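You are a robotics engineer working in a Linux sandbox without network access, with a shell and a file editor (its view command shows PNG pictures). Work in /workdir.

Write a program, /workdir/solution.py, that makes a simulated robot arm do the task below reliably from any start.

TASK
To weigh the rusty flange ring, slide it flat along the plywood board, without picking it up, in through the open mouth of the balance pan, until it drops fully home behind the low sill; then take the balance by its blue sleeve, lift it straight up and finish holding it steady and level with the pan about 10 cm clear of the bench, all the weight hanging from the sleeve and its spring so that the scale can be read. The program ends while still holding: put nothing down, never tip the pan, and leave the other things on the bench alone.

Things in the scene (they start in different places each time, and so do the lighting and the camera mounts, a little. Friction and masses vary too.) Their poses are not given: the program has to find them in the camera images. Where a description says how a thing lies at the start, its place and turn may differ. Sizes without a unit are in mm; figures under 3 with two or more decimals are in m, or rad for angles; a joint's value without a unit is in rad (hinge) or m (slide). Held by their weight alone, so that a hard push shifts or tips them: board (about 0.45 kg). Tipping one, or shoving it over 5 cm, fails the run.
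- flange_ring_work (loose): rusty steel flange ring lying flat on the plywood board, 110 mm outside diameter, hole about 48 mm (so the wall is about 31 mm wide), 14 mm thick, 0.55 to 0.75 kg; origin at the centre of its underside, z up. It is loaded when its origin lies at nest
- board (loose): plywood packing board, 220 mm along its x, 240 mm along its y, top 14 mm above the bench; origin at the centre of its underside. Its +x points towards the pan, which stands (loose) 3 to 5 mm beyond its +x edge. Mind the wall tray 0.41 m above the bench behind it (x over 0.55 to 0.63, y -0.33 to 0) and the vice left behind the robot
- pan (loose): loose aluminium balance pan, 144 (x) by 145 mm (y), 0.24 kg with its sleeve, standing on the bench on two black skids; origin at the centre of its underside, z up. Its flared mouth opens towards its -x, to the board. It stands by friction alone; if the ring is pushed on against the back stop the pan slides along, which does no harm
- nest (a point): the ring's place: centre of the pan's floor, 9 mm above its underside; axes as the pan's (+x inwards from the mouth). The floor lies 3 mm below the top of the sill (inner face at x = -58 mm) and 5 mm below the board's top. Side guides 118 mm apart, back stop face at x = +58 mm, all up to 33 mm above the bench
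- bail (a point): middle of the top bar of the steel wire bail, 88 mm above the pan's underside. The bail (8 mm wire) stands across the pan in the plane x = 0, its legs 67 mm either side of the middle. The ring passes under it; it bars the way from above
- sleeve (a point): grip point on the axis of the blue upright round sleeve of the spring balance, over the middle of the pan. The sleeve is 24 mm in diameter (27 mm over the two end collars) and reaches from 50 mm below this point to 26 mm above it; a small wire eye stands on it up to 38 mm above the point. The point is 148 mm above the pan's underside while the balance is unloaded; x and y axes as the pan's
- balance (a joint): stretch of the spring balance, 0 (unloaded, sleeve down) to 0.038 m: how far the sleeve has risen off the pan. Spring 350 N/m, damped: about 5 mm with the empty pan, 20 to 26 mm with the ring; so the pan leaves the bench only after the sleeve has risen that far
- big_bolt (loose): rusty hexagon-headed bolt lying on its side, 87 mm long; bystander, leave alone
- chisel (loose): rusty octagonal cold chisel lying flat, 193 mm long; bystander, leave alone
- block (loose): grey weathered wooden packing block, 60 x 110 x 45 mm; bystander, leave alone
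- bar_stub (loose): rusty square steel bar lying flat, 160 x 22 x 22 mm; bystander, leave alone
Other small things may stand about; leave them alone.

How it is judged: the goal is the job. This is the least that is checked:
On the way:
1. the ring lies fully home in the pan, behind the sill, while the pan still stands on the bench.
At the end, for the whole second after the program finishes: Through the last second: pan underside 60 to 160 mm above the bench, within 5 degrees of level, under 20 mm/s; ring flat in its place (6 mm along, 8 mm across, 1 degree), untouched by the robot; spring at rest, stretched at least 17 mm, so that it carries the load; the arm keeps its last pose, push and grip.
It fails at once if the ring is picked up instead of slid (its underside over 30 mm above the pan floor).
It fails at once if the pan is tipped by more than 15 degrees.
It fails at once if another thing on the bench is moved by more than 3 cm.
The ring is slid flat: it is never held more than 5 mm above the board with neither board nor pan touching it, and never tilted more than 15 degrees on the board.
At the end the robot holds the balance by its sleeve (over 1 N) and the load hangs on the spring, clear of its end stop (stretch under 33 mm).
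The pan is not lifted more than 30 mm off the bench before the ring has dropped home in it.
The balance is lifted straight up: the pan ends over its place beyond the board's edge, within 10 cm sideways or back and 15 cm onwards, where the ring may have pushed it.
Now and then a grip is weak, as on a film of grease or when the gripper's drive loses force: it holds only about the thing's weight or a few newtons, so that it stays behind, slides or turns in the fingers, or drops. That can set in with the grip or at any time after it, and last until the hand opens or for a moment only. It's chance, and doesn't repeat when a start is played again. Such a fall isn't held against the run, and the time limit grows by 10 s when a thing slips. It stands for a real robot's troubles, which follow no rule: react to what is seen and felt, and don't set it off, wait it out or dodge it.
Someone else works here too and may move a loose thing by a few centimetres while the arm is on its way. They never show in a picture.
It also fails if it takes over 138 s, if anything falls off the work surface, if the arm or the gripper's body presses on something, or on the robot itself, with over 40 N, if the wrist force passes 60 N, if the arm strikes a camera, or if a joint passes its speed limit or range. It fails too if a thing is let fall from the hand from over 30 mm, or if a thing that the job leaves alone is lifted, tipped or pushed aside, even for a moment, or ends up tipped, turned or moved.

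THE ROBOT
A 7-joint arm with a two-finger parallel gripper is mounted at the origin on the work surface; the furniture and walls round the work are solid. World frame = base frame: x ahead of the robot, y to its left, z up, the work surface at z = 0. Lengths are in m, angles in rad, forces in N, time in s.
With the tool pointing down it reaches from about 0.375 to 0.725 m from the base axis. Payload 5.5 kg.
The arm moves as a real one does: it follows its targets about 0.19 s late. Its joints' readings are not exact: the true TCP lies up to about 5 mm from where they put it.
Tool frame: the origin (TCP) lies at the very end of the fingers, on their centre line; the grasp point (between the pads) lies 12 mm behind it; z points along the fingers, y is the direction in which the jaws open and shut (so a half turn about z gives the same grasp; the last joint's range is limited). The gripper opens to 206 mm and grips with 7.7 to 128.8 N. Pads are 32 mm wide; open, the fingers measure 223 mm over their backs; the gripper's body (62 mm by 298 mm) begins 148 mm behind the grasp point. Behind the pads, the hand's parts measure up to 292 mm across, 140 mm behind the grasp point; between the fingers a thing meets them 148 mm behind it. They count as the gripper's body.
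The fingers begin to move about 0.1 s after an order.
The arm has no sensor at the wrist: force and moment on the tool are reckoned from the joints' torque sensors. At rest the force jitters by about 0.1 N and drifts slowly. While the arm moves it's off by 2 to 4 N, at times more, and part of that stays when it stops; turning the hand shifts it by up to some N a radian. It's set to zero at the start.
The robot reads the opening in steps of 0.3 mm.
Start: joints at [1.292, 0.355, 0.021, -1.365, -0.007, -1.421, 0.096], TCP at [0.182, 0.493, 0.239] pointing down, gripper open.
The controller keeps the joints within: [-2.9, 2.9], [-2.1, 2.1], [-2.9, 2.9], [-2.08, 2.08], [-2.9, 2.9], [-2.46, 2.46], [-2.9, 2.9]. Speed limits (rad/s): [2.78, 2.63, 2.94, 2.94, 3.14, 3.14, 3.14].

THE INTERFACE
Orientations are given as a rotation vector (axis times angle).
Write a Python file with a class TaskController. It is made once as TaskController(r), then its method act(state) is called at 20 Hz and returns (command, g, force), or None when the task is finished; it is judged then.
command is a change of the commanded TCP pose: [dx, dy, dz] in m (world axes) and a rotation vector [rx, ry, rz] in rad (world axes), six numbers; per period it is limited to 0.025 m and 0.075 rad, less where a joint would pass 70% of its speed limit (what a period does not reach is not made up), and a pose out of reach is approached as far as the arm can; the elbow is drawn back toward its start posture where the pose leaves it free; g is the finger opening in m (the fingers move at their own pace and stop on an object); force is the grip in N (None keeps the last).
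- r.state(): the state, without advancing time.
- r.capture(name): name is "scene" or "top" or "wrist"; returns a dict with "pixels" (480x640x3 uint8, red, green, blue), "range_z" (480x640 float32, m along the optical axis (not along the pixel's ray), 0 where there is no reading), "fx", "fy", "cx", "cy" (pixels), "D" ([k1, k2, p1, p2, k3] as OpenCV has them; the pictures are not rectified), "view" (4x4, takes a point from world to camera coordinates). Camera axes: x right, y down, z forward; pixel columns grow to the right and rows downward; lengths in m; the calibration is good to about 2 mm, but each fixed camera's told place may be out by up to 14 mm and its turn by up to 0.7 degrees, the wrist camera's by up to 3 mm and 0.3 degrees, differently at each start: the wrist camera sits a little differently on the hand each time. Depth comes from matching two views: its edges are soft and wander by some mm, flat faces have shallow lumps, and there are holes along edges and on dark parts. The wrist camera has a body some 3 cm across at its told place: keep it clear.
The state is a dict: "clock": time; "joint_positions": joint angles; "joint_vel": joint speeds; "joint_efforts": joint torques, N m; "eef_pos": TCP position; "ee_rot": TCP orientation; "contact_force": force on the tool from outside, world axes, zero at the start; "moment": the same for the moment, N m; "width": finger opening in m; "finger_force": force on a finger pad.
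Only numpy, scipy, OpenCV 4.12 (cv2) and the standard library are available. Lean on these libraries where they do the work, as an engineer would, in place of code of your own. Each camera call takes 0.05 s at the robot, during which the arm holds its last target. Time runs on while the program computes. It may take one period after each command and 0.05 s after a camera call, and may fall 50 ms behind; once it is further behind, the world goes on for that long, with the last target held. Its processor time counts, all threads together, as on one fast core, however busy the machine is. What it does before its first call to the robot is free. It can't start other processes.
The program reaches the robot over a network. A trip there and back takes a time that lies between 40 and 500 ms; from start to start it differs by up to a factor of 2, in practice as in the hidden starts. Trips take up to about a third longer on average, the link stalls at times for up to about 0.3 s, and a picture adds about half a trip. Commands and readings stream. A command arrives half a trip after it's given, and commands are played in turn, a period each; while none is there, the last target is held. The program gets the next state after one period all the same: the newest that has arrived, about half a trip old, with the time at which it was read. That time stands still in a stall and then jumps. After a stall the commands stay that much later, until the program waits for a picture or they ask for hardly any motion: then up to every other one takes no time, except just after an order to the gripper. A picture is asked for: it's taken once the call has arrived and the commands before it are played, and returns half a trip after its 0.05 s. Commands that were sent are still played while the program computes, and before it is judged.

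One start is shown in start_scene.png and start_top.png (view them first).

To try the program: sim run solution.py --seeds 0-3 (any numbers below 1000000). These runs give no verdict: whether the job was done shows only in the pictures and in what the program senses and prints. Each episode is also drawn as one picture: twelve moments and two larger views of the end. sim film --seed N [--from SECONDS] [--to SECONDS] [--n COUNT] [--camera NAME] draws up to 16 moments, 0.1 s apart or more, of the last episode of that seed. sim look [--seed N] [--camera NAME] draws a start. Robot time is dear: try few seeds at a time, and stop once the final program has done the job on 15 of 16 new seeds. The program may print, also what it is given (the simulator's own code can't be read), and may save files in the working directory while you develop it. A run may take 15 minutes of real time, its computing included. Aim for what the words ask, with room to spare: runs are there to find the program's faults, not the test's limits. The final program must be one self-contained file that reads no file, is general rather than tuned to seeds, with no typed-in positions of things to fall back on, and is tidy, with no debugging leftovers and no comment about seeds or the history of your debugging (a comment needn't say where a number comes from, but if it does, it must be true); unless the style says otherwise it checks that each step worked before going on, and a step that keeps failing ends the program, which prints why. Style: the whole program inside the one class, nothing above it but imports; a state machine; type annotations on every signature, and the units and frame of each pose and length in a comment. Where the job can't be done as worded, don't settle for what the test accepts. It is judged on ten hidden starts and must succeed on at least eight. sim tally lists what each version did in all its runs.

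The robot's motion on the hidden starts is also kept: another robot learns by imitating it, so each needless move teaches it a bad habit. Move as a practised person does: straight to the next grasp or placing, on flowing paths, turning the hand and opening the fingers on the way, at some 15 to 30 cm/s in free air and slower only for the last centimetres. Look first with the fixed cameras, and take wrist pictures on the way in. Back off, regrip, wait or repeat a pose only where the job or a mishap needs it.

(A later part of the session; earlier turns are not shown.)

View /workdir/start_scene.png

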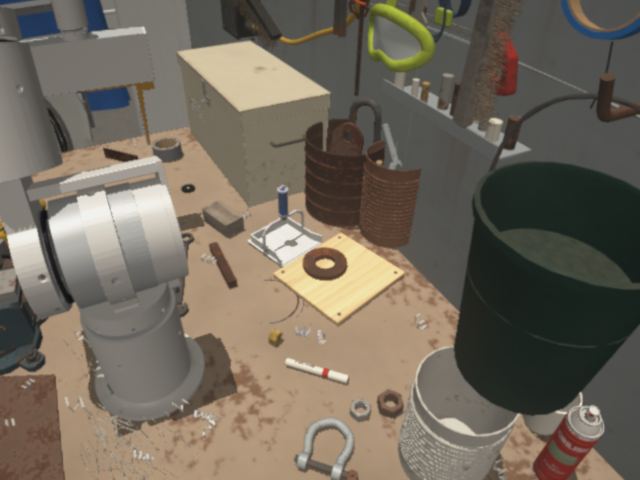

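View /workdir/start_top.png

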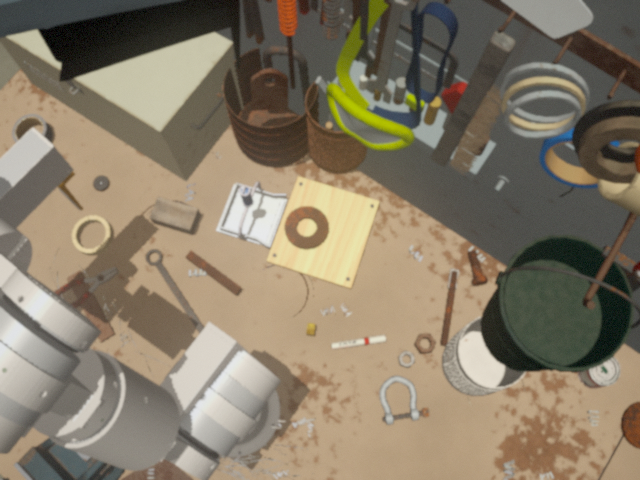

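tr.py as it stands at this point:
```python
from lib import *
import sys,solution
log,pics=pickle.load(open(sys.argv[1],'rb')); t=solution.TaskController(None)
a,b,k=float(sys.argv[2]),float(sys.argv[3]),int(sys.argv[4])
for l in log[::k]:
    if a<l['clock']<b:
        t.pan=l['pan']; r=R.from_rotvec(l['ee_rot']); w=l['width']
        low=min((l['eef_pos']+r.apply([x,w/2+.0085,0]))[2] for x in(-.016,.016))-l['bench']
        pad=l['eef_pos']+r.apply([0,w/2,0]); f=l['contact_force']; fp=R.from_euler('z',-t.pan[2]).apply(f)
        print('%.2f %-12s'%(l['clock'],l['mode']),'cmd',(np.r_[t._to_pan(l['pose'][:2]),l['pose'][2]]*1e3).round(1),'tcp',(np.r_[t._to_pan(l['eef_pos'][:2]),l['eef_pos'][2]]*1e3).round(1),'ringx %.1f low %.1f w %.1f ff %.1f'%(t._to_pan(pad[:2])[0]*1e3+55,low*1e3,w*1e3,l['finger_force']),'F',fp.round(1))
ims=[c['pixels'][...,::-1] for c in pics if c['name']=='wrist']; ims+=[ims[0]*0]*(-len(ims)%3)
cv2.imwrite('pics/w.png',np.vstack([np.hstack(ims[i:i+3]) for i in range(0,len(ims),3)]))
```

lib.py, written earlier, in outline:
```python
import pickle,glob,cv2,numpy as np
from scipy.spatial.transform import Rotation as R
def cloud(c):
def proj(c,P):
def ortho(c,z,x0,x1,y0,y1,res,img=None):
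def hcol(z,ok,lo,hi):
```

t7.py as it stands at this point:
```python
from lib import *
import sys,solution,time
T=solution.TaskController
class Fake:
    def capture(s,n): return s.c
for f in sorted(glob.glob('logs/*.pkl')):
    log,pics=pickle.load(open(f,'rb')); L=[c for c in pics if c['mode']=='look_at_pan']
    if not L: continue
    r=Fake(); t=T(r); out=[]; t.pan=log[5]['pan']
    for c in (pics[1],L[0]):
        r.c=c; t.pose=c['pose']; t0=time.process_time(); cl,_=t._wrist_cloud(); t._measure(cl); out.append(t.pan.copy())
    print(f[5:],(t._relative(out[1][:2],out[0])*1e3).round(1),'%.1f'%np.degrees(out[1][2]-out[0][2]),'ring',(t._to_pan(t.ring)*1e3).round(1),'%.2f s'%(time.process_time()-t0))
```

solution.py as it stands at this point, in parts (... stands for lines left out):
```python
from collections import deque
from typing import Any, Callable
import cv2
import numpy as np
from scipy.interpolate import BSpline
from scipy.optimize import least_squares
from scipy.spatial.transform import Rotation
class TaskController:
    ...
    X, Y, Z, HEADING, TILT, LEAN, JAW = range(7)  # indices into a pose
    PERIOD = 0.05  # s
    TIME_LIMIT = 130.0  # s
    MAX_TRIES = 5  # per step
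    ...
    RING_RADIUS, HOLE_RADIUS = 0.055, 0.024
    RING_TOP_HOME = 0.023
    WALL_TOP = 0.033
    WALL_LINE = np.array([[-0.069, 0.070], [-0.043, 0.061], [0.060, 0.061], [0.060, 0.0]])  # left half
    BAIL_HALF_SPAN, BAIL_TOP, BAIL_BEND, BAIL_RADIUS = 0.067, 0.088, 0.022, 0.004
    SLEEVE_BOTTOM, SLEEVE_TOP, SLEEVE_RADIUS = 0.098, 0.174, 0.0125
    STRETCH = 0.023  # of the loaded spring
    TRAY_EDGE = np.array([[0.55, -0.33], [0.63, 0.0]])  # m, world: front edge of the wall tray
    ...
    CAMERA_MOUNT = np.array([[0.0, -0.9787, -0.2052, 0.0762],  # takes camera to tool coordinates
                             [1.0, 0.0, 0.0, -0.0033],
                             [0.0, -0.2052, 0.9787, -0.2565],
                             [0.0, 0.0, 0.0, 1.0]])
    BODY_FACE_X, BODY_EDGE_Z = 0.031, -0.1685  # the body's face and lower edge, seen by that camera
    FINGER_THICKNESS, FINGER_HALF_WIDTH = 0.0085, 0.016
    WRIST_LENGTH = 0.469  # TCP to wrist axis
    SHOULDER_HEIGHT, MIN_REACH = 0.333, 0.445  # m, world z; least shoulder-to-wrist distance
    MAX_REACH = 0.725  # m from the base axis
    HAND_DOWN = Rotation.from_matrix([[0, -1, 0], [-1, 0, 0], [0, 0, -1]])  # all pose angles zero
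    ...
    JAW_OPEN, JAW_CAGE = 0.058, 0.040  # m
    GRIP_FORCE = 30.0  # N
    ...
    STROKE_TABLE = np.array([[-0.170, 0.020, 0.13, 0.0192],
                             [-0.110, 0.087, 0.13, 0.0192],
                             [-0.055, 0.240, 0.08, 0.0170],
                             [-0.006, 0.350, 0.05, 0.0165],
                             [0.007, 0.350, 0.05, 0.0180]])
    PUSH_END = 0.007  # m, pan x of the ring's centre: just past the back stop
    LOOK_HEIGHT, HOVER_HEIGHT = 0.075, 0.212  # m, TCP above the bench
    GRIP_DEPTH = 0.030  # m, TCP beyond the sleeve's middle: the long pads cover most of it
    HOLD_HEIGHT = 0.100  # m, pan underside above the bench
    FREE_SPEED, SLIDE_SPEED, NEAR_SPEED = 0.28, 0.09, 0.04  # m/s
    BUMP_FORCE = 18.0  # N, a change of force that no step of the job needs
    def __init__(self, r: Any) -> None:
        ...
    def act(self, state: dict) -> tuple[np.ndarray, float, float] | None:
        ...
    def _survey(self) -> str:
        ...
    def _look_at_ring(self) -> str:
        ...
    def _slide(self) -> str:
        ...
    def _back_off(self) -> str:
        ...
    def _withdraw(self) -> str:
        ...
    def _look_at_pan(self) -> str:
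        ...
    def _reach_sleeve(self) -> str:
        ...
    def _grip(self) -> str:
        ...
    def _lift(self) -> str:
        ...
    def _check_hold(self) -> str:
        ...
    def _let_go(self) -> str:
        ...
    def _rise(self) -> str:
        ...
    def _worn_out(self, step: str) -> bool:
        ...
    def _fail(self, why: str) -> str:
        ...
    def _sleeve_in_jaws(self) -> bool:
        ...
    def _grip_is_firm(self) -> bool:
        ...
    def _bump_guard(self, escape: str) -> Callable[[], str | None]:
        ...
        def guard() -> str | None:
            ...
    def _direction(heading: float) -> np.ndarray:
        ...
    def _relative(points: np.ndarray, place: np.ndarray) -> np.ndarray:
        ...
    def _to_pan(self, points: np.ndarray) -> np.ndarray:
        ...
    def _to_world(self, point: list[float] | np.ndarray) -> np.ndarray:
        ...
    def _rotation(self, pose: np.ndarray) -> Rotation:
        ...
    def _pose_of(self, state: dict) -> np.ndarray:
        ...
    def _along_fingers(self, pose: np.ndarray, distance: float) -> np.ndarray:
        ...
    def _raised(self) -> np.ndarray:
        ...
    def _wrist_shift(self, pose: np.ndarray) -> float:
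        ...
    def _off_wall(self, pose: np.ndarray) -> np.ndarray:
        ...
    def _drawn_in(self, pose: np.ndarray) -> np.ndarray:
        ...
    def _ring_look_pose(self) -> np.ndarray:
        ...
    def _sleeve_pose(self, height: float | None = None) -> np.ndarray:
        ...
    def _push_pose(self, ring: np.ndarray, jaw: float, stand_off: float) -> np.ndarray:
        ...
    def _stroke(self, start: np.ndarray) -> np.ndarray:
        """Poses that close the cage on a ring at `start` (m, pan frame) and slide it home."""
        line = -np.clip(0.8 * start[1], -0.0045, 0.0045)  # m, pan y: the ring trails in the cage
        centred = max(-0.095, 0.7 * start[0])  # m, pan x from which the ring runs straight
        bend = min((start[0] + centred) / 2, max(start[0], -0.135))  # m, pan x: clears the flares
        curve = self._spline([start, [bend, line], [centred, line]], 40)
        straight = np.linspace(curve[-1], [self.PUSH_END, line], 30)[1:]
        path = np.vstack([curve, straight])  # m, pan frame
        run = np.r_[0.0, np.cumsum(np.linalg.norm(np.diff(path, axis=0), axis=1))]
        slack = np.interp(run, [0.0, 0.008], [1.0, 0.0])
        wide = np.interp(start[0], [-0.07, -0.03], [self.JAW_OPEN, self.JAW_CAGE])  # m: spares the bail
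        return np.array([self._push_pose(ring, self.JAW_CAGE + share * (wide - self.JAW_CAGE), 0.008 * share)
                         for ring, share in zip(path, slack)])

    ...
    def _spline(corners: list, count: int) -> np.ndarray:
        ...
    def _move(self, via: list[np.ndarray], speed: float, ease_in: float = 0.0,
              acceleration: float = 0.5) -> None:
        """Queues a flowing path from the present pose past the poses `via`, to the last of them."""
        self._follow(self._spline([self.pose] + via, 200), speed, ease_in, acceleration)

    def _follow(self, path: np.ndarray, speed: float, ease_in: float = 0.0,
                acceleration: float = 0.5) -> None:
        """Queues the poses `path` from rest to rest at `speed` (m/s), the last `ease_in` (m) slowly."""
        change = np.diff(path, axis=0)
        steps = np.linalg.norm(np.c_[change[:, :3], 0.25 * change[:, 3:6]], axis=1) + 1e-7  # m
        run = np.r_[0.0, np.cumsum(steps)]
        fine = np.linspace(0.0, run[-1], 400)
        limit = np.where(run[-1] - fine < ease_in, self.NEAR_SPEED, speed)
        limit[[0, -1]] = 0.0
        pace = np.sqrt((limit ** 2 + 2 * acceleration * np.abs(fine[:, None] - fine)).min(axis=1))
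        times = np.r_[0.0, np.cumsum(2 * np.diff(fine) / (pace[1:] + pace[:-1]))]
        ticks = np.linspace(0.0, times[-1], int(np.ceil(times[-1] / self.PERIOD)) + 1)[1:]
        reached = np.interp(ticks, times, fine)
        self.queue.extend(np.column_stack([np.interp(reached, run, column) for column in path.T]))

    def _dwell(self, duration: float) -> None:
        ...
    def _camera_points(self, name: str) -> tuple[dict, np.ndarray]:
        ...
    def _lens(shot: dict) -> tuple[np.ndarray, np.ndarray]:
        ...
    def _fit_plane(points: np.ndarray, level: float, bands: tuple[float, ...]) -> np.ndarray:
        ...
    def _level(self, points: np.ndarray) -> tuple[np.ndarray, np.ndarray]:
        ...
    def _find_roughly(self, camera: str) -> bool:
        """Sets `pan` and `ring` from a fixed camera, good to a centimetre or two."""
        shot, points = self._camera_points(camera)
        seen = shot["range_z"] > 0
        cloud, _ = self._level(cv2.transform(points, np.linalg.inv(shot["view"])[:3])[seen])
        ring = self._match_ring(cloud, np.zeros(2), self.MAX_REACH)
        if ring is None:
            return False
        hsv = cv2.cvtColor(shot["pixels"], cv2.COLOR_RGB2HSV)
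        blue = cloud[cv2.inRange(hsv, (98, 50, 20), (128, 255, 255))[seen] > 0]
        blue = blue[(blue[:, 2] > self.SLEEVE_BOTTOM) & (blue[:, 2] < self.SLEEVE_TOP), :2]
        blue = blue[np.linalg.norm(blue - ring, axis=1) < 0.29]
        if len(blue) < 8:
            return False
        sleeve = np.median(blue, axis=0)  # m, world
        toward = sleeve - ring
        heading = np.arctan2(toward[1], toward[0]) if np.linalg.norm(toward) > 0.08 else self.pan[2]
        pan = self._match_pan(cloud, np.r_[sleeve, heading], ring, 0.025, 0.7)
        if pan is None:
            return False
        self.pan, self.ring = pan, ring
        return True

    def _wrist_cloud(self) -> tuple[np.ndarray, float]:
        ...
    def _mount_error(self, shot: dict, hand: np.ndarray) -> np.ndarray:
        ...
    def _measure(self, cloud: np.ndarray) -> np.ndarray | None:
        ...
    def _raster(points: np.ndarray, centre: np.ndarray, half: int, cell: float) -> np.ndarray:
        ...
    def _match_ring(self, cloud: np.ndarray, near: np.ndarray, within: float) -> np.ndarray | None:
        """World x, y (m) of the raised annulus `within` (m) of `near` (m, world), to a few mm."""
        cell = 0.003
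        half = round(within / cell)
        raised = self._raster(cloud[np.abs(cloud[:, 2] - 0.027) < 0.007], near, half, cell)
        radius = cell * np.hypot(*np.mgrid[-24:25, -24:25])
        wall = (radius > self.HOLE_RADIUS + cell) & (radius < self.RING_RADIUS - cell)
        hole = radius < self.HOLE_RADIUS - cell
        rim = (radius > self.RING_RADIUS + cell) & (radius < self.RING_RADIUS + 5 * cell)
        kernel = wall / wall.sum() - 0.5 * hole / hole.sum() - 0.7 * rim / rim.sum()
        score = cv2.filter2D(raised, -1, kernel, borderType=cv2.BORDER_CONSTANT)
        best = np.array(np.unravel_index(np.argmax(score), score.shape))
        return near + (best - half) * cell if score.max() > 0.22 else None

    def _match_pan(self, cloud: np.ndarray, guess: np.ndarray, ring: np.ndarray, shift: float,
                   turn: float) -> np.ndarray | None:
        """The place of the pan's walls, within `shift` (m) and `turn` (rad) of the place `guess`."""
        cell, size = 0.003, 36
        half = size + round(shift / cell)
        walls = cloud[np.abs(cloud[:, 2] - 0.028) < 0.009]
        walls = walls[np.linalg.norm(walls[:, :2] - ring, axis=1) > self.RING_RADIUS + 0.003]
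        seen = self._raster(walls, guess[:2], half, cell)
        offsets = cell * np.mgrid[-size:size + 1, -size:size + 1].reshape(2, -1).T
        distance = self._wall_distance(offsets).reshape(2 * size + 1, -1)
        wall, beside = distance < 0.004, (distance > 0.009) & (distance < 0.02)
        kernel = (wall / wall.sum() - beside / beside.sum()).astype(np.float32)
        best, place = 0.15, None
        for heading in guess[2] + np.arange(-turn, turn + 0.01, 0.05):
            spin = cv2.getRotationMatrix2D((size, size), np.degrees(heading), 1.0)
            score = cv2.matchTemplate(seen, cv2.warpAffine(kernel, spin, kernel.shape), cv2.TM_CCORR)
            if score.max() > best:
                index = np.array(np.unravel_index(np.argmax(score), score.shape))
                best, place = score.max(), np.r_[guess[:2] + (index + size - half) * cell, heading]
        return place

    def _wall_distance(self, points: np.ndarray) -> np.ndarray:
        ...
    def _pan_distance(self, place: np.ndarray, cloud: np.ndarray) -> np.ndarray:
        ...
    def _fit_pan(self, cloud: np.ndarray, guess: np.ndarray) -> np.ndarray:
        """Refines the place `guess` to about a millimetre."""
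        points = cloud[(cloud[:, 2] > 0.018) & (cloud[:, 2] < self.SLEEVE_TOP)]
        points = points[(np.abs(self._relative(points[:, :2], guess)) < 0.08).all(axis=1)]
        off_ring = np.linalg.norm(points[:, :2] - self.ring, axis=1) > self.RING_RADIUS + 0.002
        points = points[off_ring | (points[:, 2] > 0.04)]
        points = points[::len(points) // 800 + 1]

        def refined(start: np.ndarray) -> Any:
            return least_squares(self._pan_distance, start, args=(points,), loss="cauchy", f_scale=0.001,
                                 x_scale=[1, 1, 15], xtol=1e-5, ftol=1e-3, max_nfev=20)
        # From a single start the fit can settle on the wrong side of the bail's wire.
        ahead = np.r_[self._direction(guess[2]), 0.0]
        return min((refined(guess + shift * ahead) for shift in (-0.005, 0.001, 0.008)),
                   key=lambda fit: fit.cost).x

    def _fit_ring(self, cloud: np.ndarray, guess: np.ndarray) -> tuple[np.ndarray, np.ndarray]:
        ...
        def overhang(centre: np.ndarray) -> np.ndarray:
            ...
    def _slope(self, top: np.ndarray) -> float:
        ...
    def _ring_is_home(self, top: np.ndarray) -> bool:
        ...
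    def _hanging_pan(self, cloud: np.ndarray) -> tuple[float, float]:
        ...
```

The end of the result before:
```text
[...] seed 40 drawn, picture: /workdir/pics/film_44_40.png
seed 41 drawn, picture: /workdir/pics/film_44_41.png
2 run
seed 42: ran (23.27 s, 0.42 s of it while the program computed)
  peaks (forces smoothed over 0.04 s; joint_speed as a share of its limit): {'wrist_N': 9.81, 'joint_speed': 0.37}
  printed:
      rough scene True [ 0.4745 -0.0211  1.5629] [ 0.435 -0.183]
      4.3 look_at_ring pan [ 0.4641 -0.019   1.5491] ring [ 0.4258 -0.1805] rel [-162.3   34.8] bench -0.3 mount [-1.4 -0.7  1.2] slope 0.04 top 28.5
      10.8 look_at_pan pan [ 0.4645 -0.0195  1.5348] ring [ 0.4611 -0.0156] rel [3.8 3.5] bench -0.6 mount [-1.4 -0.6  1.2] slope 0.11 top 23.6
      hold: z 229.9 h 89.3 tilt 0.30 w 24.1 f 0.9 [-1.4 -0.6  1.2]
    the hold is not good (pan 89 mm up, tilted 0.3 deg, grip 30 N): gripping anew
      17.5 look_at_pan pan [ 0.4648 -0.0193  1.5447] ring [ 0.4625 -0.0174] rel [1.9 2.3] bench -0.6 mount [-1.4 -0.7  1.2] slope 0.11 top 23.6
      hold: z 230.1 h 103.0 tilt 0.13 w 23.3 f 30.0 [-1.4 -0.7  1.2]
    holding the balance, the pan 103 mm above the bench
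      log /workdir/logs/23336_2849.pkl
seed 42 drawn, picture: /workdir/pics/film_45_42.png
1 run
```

```bash
cd /workdir; sim film --seed 41 --from 13.6 --to 22.8 --n 12 --camera scene; python3 tr.py logs/23286_2814.pkl 13 17.5 2 | cut -c1-78,95-
```

```text
picture: /workdir/pics/part_2_41.png
13.03 grip         cmd [ -0.3  -1.9 110.3] tcp [ -0.7  -1.7 114.2] ringx 25.7  ff 0.0 F [-2.5  1.5 -1.1]
13.12 grip         cmd [ -0.3  -1.9 110.3] tcp [ -0.4  -2.7 111.8] ringx 25.9  ff 0.0 F [-2.5  0.7 -1.1]
13.22 grip         cmd [ -0.3  -1.9 110.3] tcp [ -0.2  -2.1 109.9] ringx 26.1  ff 0.0 F [-2.8  0.3 -0.6]
13.32 grip         cmd [ -0.3  -1.9 110.3] tcp [ -0.2  -1.7 109.8] ringx 28.9  ff 0.0 F [-2.8  0.6 -0.7]
13.43 grip         cmd [ -0.3  -1.9 110.3] tcp [ -0.1  -1.5 109.8] ringx 41.0  ff 0.0 F [-2.7  0.  -1.1]
13.49 check_hold   cmd [ -0.3  -1.9 111.5] tcp [  0.1  -1.3 109.9] ringx 43.6  ff 30.0 F [-3.2 -1.4 -1.5]
13.62 check_hold   cmd [ -0.3  -1.9 115.1] tcp [  0.1  -1.4 110.1] ringx 43.5  ff 30.0 F [-2.3  1.5 -1.7]
13.72 check_hold   cmd [ -0.3  -1.9 121.1] tcp [  0.   -1.9 110.2] ringx 43.5  ff 30.0 F [-2.2  1.7 -1.8]
13.79 check_hold   cmd [ -0.3  -1.9 129.5] tcp [ -0.   -2.4 110.4] ringx 43.5  ff 30.0 F [-2.2  1.8 -2. ]
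13.92 check_hold   cmd [ -0.3  -1.9 140.3] tcp [ -0.   -2.6 110.7] ringx 43.5  ff 30.0 F [-2.5  0.3 -2.3]
14.03 check_hold   cmd [ -0.3  -1.9 153.4] tcp [  0.   -2.4 111.6] ringx 43.5  ff 30.0 F [-2.8 -1.4 -2.9]
14.12 check_hold   cmd [ -0.3  -1.9 168.1] tcp [  0.1  -1.4 112.9] ringx 43.6  ff 30.0 F [-2.4 -0.9 -4.7]
14.22 check_hold   cmd [ -0.3  -1.9 182.8] tcp [  0.2  -0.4 117. ] ringx 43.7  ff 30.0 F [-2.  -0.5 -6.9]
14.32 check_hold   cmd [ -0.3  -1.9 197. ] tcp [  0.5  -0.3 125. ] ringx 43.9  ff 30.0 F [-2.5  0.7 -8.1]
14.43 check_hold   cmd [ -0.3  -1.9 209. ] tcp [  1.1  -0.7 138.1] ringx 44.6  ff 30.0 F [ -2.3   0.3 -10.2]
14.47 check_hold   cmd [ -0.3  -1.9 218.6] tcp [  1.4  -1.  143.4] ringx 44.8  ff 30.0 F [ -1.1   0.2 -10.1]
14.62 check_hold   cmd [ -0.3  -1.9 225.8] tcp [  2.2  -1.7 163. ] ringx 45.7  ff 30.0 F [-2.5 -0.5 -8.9]
14.71 check_hold   cmd [ -0.3  -1.9 230.6] tcp [  2.4  -1.9 176.3] ringx 45.9  ff 30.0 F [-3.  -0.5 -9. ]
14.79 check_hold   cmd [ -0.3  -1.9 233. ] tcp [  2.1  -2.  188.4] ringx 45.6  ff 30.0 F [-1.9 -0.1 -8.8]
14.93 check_hold   cmd [ -0.3  -1.9 233.3] tcp [  1.8  -2.3 206.7] ringx 45.3  ff 30.0 F [-1.9 -1.6 -7.1]
15.03 check_hold   cmd [ -0.3  -1.9 233.3] tcp [  1.1  -2.3 216.1] ringx 44.6  ff 30.0 F [-0.4 -0.2 -7.8]
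15.12 check_hold   cmd [ -0.3  -1.9 233.3] tcp [  0.9  -2.2 223.3] ringx 44.3  ff 30.0 F [-0.9 -0.2 -8.3]
15.22 check_hold   cmd [ -0.3  -1.9 233.3] tcp [  1.8  -2.3 228.5] ringx 45.3  ff 30.0 F [-0.1 -1.  -8.8]
15.32 let_go       cmd [ -0.3  -1.9 233.4] tcp [  1.7  -2.3 231.8] ringx 45.2  ff 30.0 F [-0.8 -0.5 -8.2]
15.95 let_go       cmd [ -0.3  -1.9 233.4] tcp [  0.3  -2.2 233.7] ringx 40.5  ff 0.0 F [-1.2 -0.5  0.9]
16.04 look_at_pan  cmd [ -0.3  -1.9 233.4] tcp [  0.3  -2.3 233.8] ringx 40.5  ff 0.0 F [-1.3 -0.7  0.6]
16.12 look_at_pan  cmd [ -0.3  -1.9 233.4] tcp [  0.3  -2.3 233.8] ringx 40.5  ff 0.0 F [-1.5 -0.5  0.7]
16.20 look_at_pan  cmd [ -0.3  -1.9 233.4] tcp [  0.3  -2.3 233.8] ringx 40.5  ff 0.0 F [-1.2 -0.6  0.7]
16.31 look_at_pan  cmd [ -0.3  -1.9 233.4] tcp [  0.3  -2.3 233.8] ringx 48.3  ff 0.0 F [-1.4 -0.7  0.7]
16.44 look_at_pan  cmd [ -0.3  -1.9 233.4] tcp [  0.3  -2.3 233.8] ringx 48.0  ff 0.0 F [-1.2 -0.6  0.8]
17.10 grip         cmd [  4.5   1.7 232. ] tcp [  5.1   2.6 234.1] ringx 31.4  ff 0.0 F [-1.1 -0.   1. ]
17.20 grip         cmd [  3.    0.4 225. ] tcp [  5.1   2.6 234.1] ringx 31.5  ff 0.0 F [-1.1 -0.1  1. ]
17.28 grip         cmd [  1.8  -0.5 212.9] tcp [  5.4   2.6 234.1] ringx 31.7  ff 0.0 F [-1.2  0.2  1.2]
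17.39 grip         cmd [  0.9  -1.3 196.2] tcp [  5.7   2.6 234.1] ringx 32.0  ff 0.0 F [-1.3  0.2  1.1]
17.46 grip         cmd [  0.3  -1.7 178.4] tcp [  5.8   2.6 234.1] ringx 32.1  ff 0.0 F [-1.4  0.1  1.2]
```

View /workdir/pics/part_2_41.png

```bash
cd /workdir; sed -n 60,290p solution.py
```

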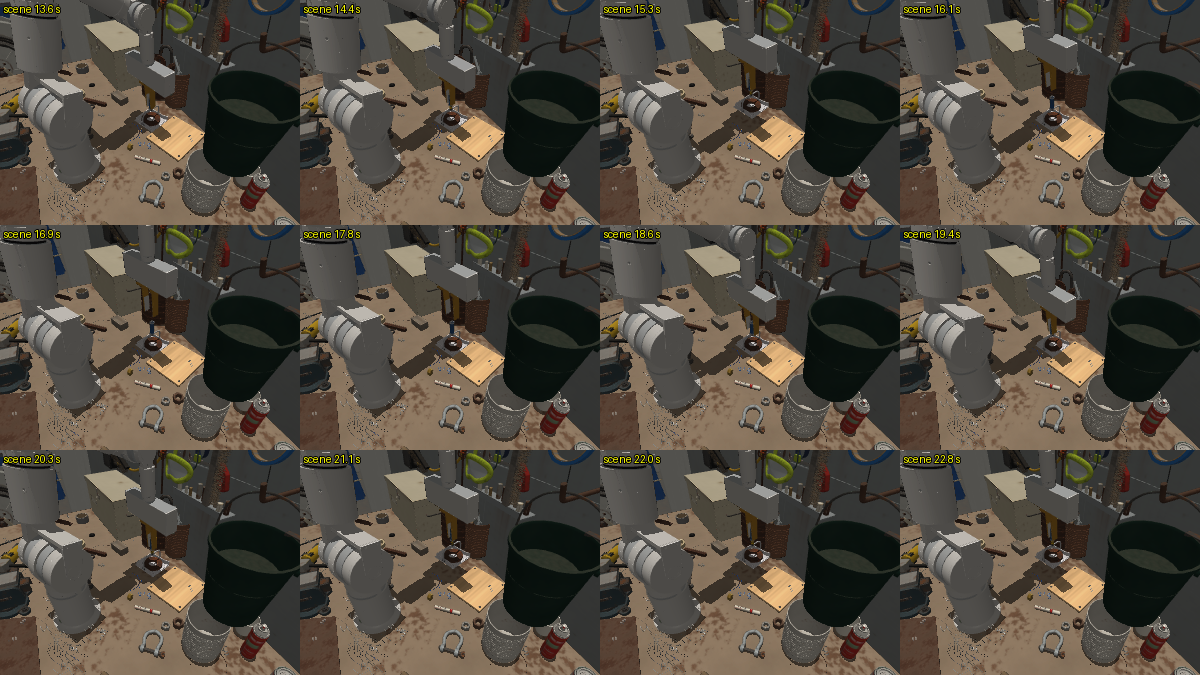

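```text
    GRIP_FORCE = 30.0  # N
    # Along the slide, by the pan x (m) of the ring's centre: the hand's tilt back (rad), its greatest
    # lean (rad), and the height above the bench (m) of the lowest fingertip edge. That edge rides
    # high at first, so that the arm's dips miss the board, lower where the ring sinks into the pan,
    # and up a little at the end, so as not to bear on the ring once it has dropped.
    STROKE_TABLE = np.array([[-0.170, 0.020, 0.13, 0.0192],
                             [-0.110, 0.087, 0.13, 0.0192],
                             [-0.055, 0.240, 0.08, 0.0170],
                             [-0.006, 0.350, 0.05, 0.0165],
                             [0.007, 0.350, 0.05, 0.0180]])
    PUSH_END = 0.007  # m, pan x of the ring's centre: just past the back stop
    LOOK_HEIGHT, HOVER_HEIGHT = 0.075, 0.212  # m, TCP above the bench
    GRIP_DEPTH = 0.030  # m, TCP beyond the sleeve's middle: the long pads cover most of it
    HOLD_HEIGHT = 0.100  # m, pan underside above the bench
    FREE_SPEED, SLIDE_SPEED, NEAR_SPEED = 0.28, 0.09, 0.04  # m/s
    BUMP_FORCE = 18.0  # N, a change of force that no step of the job needs

    def __init__(self, r: Any) -> None:
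        self.robot = r
        self.states: dict[str, Callable[[], str]] = {
            "survey": self._survey, "look_at_ring": self._look_at_ring, "slide": self._slide,
            "back_off": self._back_off, "withdraw": self._withdraw, "look_at_pan": self._look_at_pan,
            "reach_sleeve": self._reach_sleeve, "grip": self._grip, "lift": self._lift,
            "check_hold": self._check_hold, "let_go": self._let_go, "rise": self._rise}
        self.state = "survey"
        self.reading: dict = {}
        self.tries: dict[str, int] = {}
        self.queue: deque[np.ndarray] = deque()  # poses still to be sent, one a period
        self.guard: Callable[[], str | None] | None = None  # names a state if the motion must stop
        self.pose = np.zeros(7)  # the pose last commanded
        self.pan = np.zeros(3)  # place of the pan
        self.ring = np.zeros(2)  # m, world x and y of the ring's centre
        self.bench = 0.0  # m, world z that the TCP reads at bench level
        self.grip_ticks = self.shut_ticks = 0  # periods since the order to close, and seen closed
        self.mount_error = np.zeros(3)  # m, tool frame: offset of what the wrist camera shows
        self.rays: dict[str, np.ndarray] = {}  # per camera: each pixel's ray, camera frame, z = 1

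    def act(self, state: dict) -> tuple[np.ndarray, float, float] | None:
        if not self.reading:
            self.pose = self._pose_of(state)
        self.reading = state
        if state["clock"] > self.TIME_LIMIT:
            self.state = self._fail("out of time")
        elif self.guard and (escape := self.guard()):
            self.queue.clear()
            self.state = escape
        while not self.queue and self.state in self.states:
            self.guard = None
            self.state = self.states[self.state]()
        if not self.queue:
            return None
        last, self.pose = self.pose, self.queue.popleft()
        turn = (self._rotation(self.pose) * self._rotation(last).inv()).as_rotvec()
        return np.r_[self.pose[:3] - last[:3], turn], float(self.pose[self.JAW]), self.GRIP_FORCE

    # ---------------------------------------------------------------- states

    def _survey(self) -> str:
        """Finds ring and pan roughly with a fixed camera, and swings over the sleeve to the ring."""
        if self._worn_out("survey"):
            return self._fail("the fixed cameras do not show the ring and the balance")
        if not (self._find_roughly("scene") or self._find_roughly("top")):
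            return "survey"
        look = self._ring_look_pose()
        side = self._to_pan(look[:2])[1]  # m, pan y
        height = self.bench + self.HOVER_HEIGHT + 0.012  # m, world z
        before = np.r_[self._to_world([0.17, side]), height, self.pan[2] + 0.3, 0, 0, self.JAW_OPEN]
        beyond = np.r_[self._to_world([-0.16, side]), height, self.pan[2], 0, 0, self.JAW_OPEN]
        self._move([self._drawn_in(before), self._drawn_in(beyond), look], self.FREE_SPEED)
        self._dwell(0.15)
        return "look_at_ring"

    def _look_at_ring(self) -> str:
        """Measures ring, pan and bench level from close by, just before the fingers go down."""
        if self._worn_out("look_at_ring"):
            return self._fail("the ring cannot be found, or will not go into the pan")
        cloud, _ = self._wrist_cloud()
        ring_top = self._measure(cloud)
        if ring_top is None:
            print("ring or pan not in the wrist picture: asking the fixed cameras")
            if self._find_roughly("scene") or self._find_roughly("top"):
                return "back_off"
            return "look_at_ring"
        return "withdraw" if self._ring_is_home(ring_top) else "slide"

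    def _slide(self) -> str:
        """Straddles the ring's rear wall and slides the ring home in one stroke."""
        if self._worn_out("slide"):
            return self._fail("the ring will not drop home in the pan")
        start = self._to_pan(self.ring)  # m, pan frame
        stroke = self._stroke(start)
        above = self._along_fingers(stroke[0], -0.035)
        self._move([above, self._along_fingers(stroke[0], -0.020), stroke[0]], 0.15, ease_in=0.02)
        self._follow(stroke, self.SLIDE_SPEED, ease_in=0.02, acceleration=0.25)
        self._dwell(0.15)
        self.guard = self._bump_guard("back_off")
        return "withdraw"

    def _back_off(self) -> str:
        """Rises clear of the ring and returns to where the wrist camera sees it."""
        look = self._ring_look_pose()
        clear = self._along_fingers(self.pose, -0.05)
        over = np.r_[look[:2], max(look[self.Z], clear[self.Z]), look[3:]]
        self._move([clear, over, look], 0.15)
        self._dwell(0.15)
        return "look_at_ring"

    def _withdraw(self) -> str:
        """Draws the fingers out behind the bail and arcs over to above the sleeve."""
        hover = self._sleeve_pose(self.HOVER_HEIGHT)
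        out = self._along_fingers(self.pose, -0.05)
        out[:2] -= 0.008 * self._direction(self.pan[2])
        crest = hover.copy()
        crest[:2] -= 0.082 * self._direction(self.pan[2])
        crest[self.Z] += 0.012
        crest[self.JAW] = self.JAW_CAGE
        self._move([self._off_wall(out), crest, hover], self.FREE_SPEED)
        self._dwell(0.15)
        return "look_at_pan"

    def _look_at_pan(self) -> str:
        """Checks that the ring lies home, and measures where the sleeve now stands."""
        cloud, _ = self._wrist_cloud()
        ring_top = self._measure(cloud)
        if ring_top is None:
            if self._worn_out("look_at_pan"):
                return self._fail("the wrist camera does not show the pan and the ring")
            if self._find_roughly("scene") or self._find_roughly("top"):
                self._move([self._raised(), self._sleeve_pose(self.HOVER_HEIGHT)], 0.15)
                self._dwell(0.15)
            return "look_at_pan"
        if self._ring_is_home(ring_top):
            return "reach_sleeve"
        print("the ring is not home: sliding it again")
        look = self._ring_look_pose()
        raised = self._raised()
        over = np.r_[look[:2], raised[2:]]
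        self._move([raised, raised, over, look], self.FREE_SPEED)
        self._dwell(0.15)
        return "look_at_ring"

    def _reach_sleeve(self) -> str:
        """Lowers the open fingers on either side of the sleeve."""
        if self._worn_out("reach_sleeve"):
            return self._fail("the sleeve cannot be held")
        grip = self._sleeve_pose()
        aligned = np.r_[grip[:2], self.pose[self.Z], grip[3:]]
        via = [aligned]
        if abs(self._to_pan(self.pose[:2])[0]) > 0.008:  # too far off to line up while sinking
            aligned[self.Z] = self._raised()[self.Z]
            via = [self._raised(), aligned, aligned]
        self._move(via + [grip], 0.18, ease_in=0.008)
        self._dwell(0.1)
        # Closing on a slightly higher target stops the lagging arm from pressing the sleeve down.
        self.queue.append(grip + 0.002 * np.eye(7)[self.Z])
        self.guard = self._bump_guard("rise")
        self.grip_ticks = self.shut_ticks = 0
        return "grip"

    def _grip(self) -> str:
        """Closes the fingers until they bear on something as wide as the sleeve."""
        width, force = self.reading["width"], self.reading["finger_force"]
        self.grip_ticks += 1
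        self.shut_ticks += width < 0.03
        if self._grip_is_firm() and width < 0.03:
            return "lift"
        if self.shut_ticks * self.PERIOD > 0.45 or self.grip_ticks * self.PERIOD > 2.5:
            print(f"no firm grip on the sleeve ({width * 1000:.0f} mm, {force:.0f} N): letting go")
            return "let_go"
        self.queue.append(np.r_[self.pose[:self.JAW], 0.0])
        return "grip"

    def _lift(self) -> str:
        """Lifts straight up: first the spring stretches, then the pan leaves the bench."""
        top = self.pose.copy()
        top[self.Z] += self.HOLD_HEIGHT + self.STRETCH
        self._move([top], 0.15, acceleration=0.25)
        self._dwell(0.4)
        self.guard = lambda: None if self._grip_is_firm() else "check_hold"
        return "check_hold"

    def _check_hold(self) -> str:
        """Ends if the loaded pan hangs as it should; if not, stands it on the bench for a new grip."""
        cloud, tcp_z = self._wrist_cloud()
        height, tilt = self._hanging_pan(cloud)
        self.reading = self.robot.state()
        if self._grip_is_firm() and abs(height - self.HOLD_HEIGHT) < 0.007 and tilt < np.radians(3.0):
            print(f"holding the balance, the pan {height * 1000:.0f} mm above the bench")
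            return "done"
        print(f"the hold is not good (pan {height * 1000:.0f} mm up, tilted {np.degrees(tilt):.1f} deg, "
              f"grip {self.reading['finger_force']:.0f} N): gripping anew")
        if not self._sleeve_in_jaws():
            return "rise"
        down = self.pose.copy()
        down[self.Z] = tcp_z - (height + 0.4 * self.STRETCH if height > 0.004 else 0.0)
        self._move([down], 0.10, ease_in=0.015)
        self._dwell(0.1)
        bumped = self._bump_guard("let_go")
        self.guard = lambda: bumped() if self._sleeve_in_jaws() else "rise"
        return "let_go"

    def _let_go(self) -> str:
        """Opens the fingers round the standing balance."""
        self.queue.append(np.r_[self.pose[:self.JAW], self.JAW_OPEN])
        self._dwell(0.45)
        return "look_at_pan"

    def _rise(self) -> str:
        """Opens the empty hand and takes it straight up, clear of the sleeve."""
        self.pose[self.JAW] = self.JAW_OPEN
        self._move([self._raised()], self.FREE_SPEED, acceleration=1.0)
        self._dwell(0.35)
        return "look_at_pan"

    def _worn_out(self, step: str) -> bool:
        self.tries[step] = self.tries.get(step, 0) + 1
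        return self.tries[step] > self.MAX_TRIES

    def _fail(self, why: str) -> str:
        print(f"giving up: {why}")
        self.queue.clear()
        return "failed"

    def _sleeve_in_jaws(self) -> bool:
        return self.reading["width"] > 0.02

    def _grip_is_firm(self) -> bool:
        return self._sleeve_in_jaws() and self.reading["finger_force"] > 0.6 * self.GRIP_FORCE

    def _bump_guard(self, escape: str) -> Callable[[], str | None]:
        """A guard that names the state `escape` if the hand runs into something."""
```

```bash
cd /workdir; python3 - <<'E'
s=open('solution.py').read()
def rep(a,b):
    global s
    assert s.count(a)==1,a
    s=s.replace(a,b)
def between(a,b,new):
    global s
    i=s.index(a); j=s.index(b,i); s=s[:i]+new+s[j:]
between("        if not self._sleeve_in_jaws():","    def _let_go",'''        held = self.reading["width"]  # m
        if held < 0.002:
            return "rise"
        down = self.pose.copy()
        down[self.Z] = tcp_z - (height + 0.4 * self.STRETCH if height > 0.004 else 0.0)
        self._move([down], 0.10, ease_in=0.015)
        self._dwell(0.1)
        bumped = self._bump_guard("let_go")

        def guard() -> str | None:
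            # Fingers that have lost the sleeve must not come down shut on top of it.
            return "rise" if self.reading["width"] < held - 0.002 else bumped()
        self.guard = guard
        return "let_go"

''')
between("    def _sleeve_in_jaws","    def _bump_guard",'''    def _grip_is_firm(self) -> bool:
        return 0.02 < self.reading["width"] < 0.03 and self.reading["finger_force"] > 0.6 * self.GRIP_FORCE

    def _grip_guard(self) -> str | None:
        return None if self._grip_is_firm() else "check_hold"

''')
rep('self.guard = lambda: None if self._grip_is_firm() else "check_hold"','self.guard = self._grip_guard')
rep("if self._grip_is_firm() and width < 0.03:","if self._grip_is_firm():")
rep("if abs(self._to_pan(self.pose[:2])[0]) > 0.008:","if np.linalg.norm(grip[:2] - self.pose[:2]) > 0.012:")
rep('''        return min((refined(guess + shift * ahead) for shift in (-0.005, 0.001, 0.008)),
                   key=lambda fit: fit.cost).x
''','''        fits = [refined(guess + shift * ahead) for shift in (-0.005, 0.001, 0.008)]
        return fits[int(np.argmin([fit.cost for fit in fits]))].x
''')
rep("side = self._to_pan(look[:2])[1]  # m, pan y","side = self._to_pan(look[:2])[1]  # m, pan y of the path")
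rep("width, force = self.reading[\"width\"], self.reading[\"finger_force\"]","width, force = self.reading[\"width\"], self.reading[\"finger_force\"]  # m, N")
rep("        toward = sleeve - ring\n","        toward = sleeve - ring  # m, world: roughly the pan's +x while the ring is on the board\n")
rep("        cell = 0.003\n","        cell = 0.003  # m\n")
rep("cell, size = 0.003, 36","cell, size = 0.003, 36  # m, cells")
rep("        fine = np.linspace(0.0, run[-1], 400)","        fine = np.linspace(0.0, run[-1], 400)  # m along the path")
rep("        run = np.r_[0.0, np.cumsum(np.linalg.norm(np.diff(path, axis=0), axis=1))]","        run = np.r_[0.0, np.cumsum(np.linalg.norm(np.diff(path, axis=0), axis=1))]  # m along the path")
rep('''        """Queues a flowing path from the present pose past the poses `via`, to the last of them."""''','''        """Queues a flowing path past the poses `via` to the last of them; timed as in `_follow`."""''')
rep('''        """Queues the poses `path` from rest to rest at `speed` (m/s), the last `ease_in` (m) slowly."""''','''        """Queues the poses `path`, from rest to rest.

        It runs at up to `speed` (m/s) and `acceleration` (m/s^2), and the last `ease_in` (m) slowly.
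        """''')
open('solution.py','w').write(s)
E
cat > t8.py <<'E'
from lib import *
src=open('solution.py').read().replace("        return near + (best - half)","        s2=score.copy(); s2[max(best[0]-25,0):best[0]+25,max(best[1]-25,0):best[1]+25]=0; self.sc=[score.max(),s2.max()]\n        return near + (best - half)").replace("        return place\n","        self.sc.append(best)\n        return place\n")
ns={};exec(src,ns);T=ns['TaskController']
class Fake:
    def capture(s,n): return s.c
S={};q=[]
for f in sorted(glob.glob('logs/*.pkl')):
    log,pics=pickle.load(open(f,'rb')); r=Fake(); t=T(r); q.append(np.abs([l['joint_positions'] for l in log]).max(0))
    for c in pics:
        r.c=c; t.pose=c['pose']
        if c['mode']=='survey': t._find_roughly('scene')
        elif c['mode'].startswith('look'): t._measure(t._wrist_cloud()[0])
        else: continue
        S.setdefault(c['mode'],[]).append(t.sc)
for k,v in S.items(): print(k,len(v),'min',np.min(v,0),'max',np.max(v,0))
print(np.max(q,0))
E
OMP_NUM_THREADS=1 python3 t8.py
cat > short.txt <<'E'
_B2=TaskController
class TaskController(_B2):
    def _slide(s):
        s.PUSH_END=FIRST if 'slide' not in s.tries else _Base.PUSH_END
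        return super()._slide()
E
(cat solution.py wrap.txt; echo "FIRST=-.008"; cat short.txt) > m1.py; sim run m1.py --seeds 43 | tee out.txt
(cat solution.py wrap.txt; echo "FIRST=-.06"; cat short.txt) > m2.py; sim run m2.py --seeds 44
```

```text
survey 38 min [0.5668 0.2158 0.2482] max [0.8602 0.3066 0.4722]
look_at_ring 40 min [0.8127 0.2024 0.3579] max [0.9866 0.312  0.6727]
look_at_pan 48 min [0.3855 0.1151 0.4222] max [0.6837 0.2701 0.612 ]
[1.2915 0.5496 0.4702 1.9265 0.5268 1.4215 0.7807]
seed 43: ran (24.12 s, 0.48 s of it while the program computed)
  peaks (forces smoothed over 0.04 s; joint_speed as a share of its limit): {'wrist_N': 10.82, 'joint_speed': 0.23}
  printed:
      rough scene True [0.4877 0.0912 1.5591] [ 0.462 -0.045]
      4.0 look_at_ring pan [0.4837 0.0894 1.5597] ring [ 0.4616 -0.0571] rel [-146.7   20.5] bench 0.2 mount [1.1 0.7 0.4] slope 0.07 top 28.5
      10.3 look_at_pan pan [0.4845 0.0886 1.5377] ring [0.4862 0.0779] rel [-10.6  -2. ] bench 0.3 mount [1.1 0.8 0.4] slope 1.76 top 25.1
    the ring is not home: sliding it again
      12.6 look_at_ring pan [0.4839 0.089  1.561 ] ring [0.4855 0.0776] rel [-11.4  -1.7] bench 0.1 mount [1.1 0.7 0.4] slope 1.69 top 25.1
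      17.5 look_at_pan pan [0.4846 0.0888 1.5333] ring [0.4849 0.0927] rel [ 3.9 -0.1] bench 0.3 mount [1.1 0.7 0.4] slope 0.37 top 23.5
      hold: z 230.9 h 98.5 tilt 0.10 w 23.3 f 30.0 [1.1 0.7 0.4]
    holding the balance, the pan 98 mm above the bench
      log /workdir/logs/23472_2942.pkl
seed 43 drawn, picture: /workdir/pics/film_46_43.png
1 run
seed 44: ran (25.46 s, 0.49 s of it while the program computed)
  peaks (forces smoothed over 0.04 s; joint_speed as a share of its limit): {'wrist_N': 9.61, 'joint_speed': 0.26}
  printed:
      rough scene True [ 0.5135 -0.0409  1.3249] [ 0.453 -0.189]
      4.7 look_at_ring pan [ 0.5027 -0.0328  1.3154] ring [ 0.44  -0.184] rel [-162.1   22.5] bench 0.6 mount [-1.1 -1.  -0.6] slope 0.02 top 28.5
      10.6 look_at_pan pan [ 0.5021 -0.0341  1.3028] ring [ 0.481  -0.0928] rel [-62.2   4.8] bench 0.5 mount [-1.1 -0.9 -0.6] slope 3.95 top 26.8
    the ring is not home: sliding it again
      13.0 look_at_ring pan [ 0.5026 -0.0336  1.3237] ring [ 0.482  -0.0921] rel [-61.8   5.7] bench 0.5 mount [-1.1 -0.9 -0.6] slope 4.29 top 27.3
      18.5 look_at_pan pan [ 0.5032 -0.0332  1.3031] ring [ 0.5005 -0.031 ] rel [1.4 3.2] bench 0.4 mount [-1.1 -1.  -0.6] slope 0.12 top 23.6
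      hold: z 231.3 h 101.7 tilt 0.16 w 23.3 f 30.0 [-1.1 -1.  -0.6]
    holding the balance, the pan 102 mm above the bench
      log /workdir/logs/23512_2963.pkl
seed 44 drawn, picture: /workdir/pics/film_47_44.png
1 run
```

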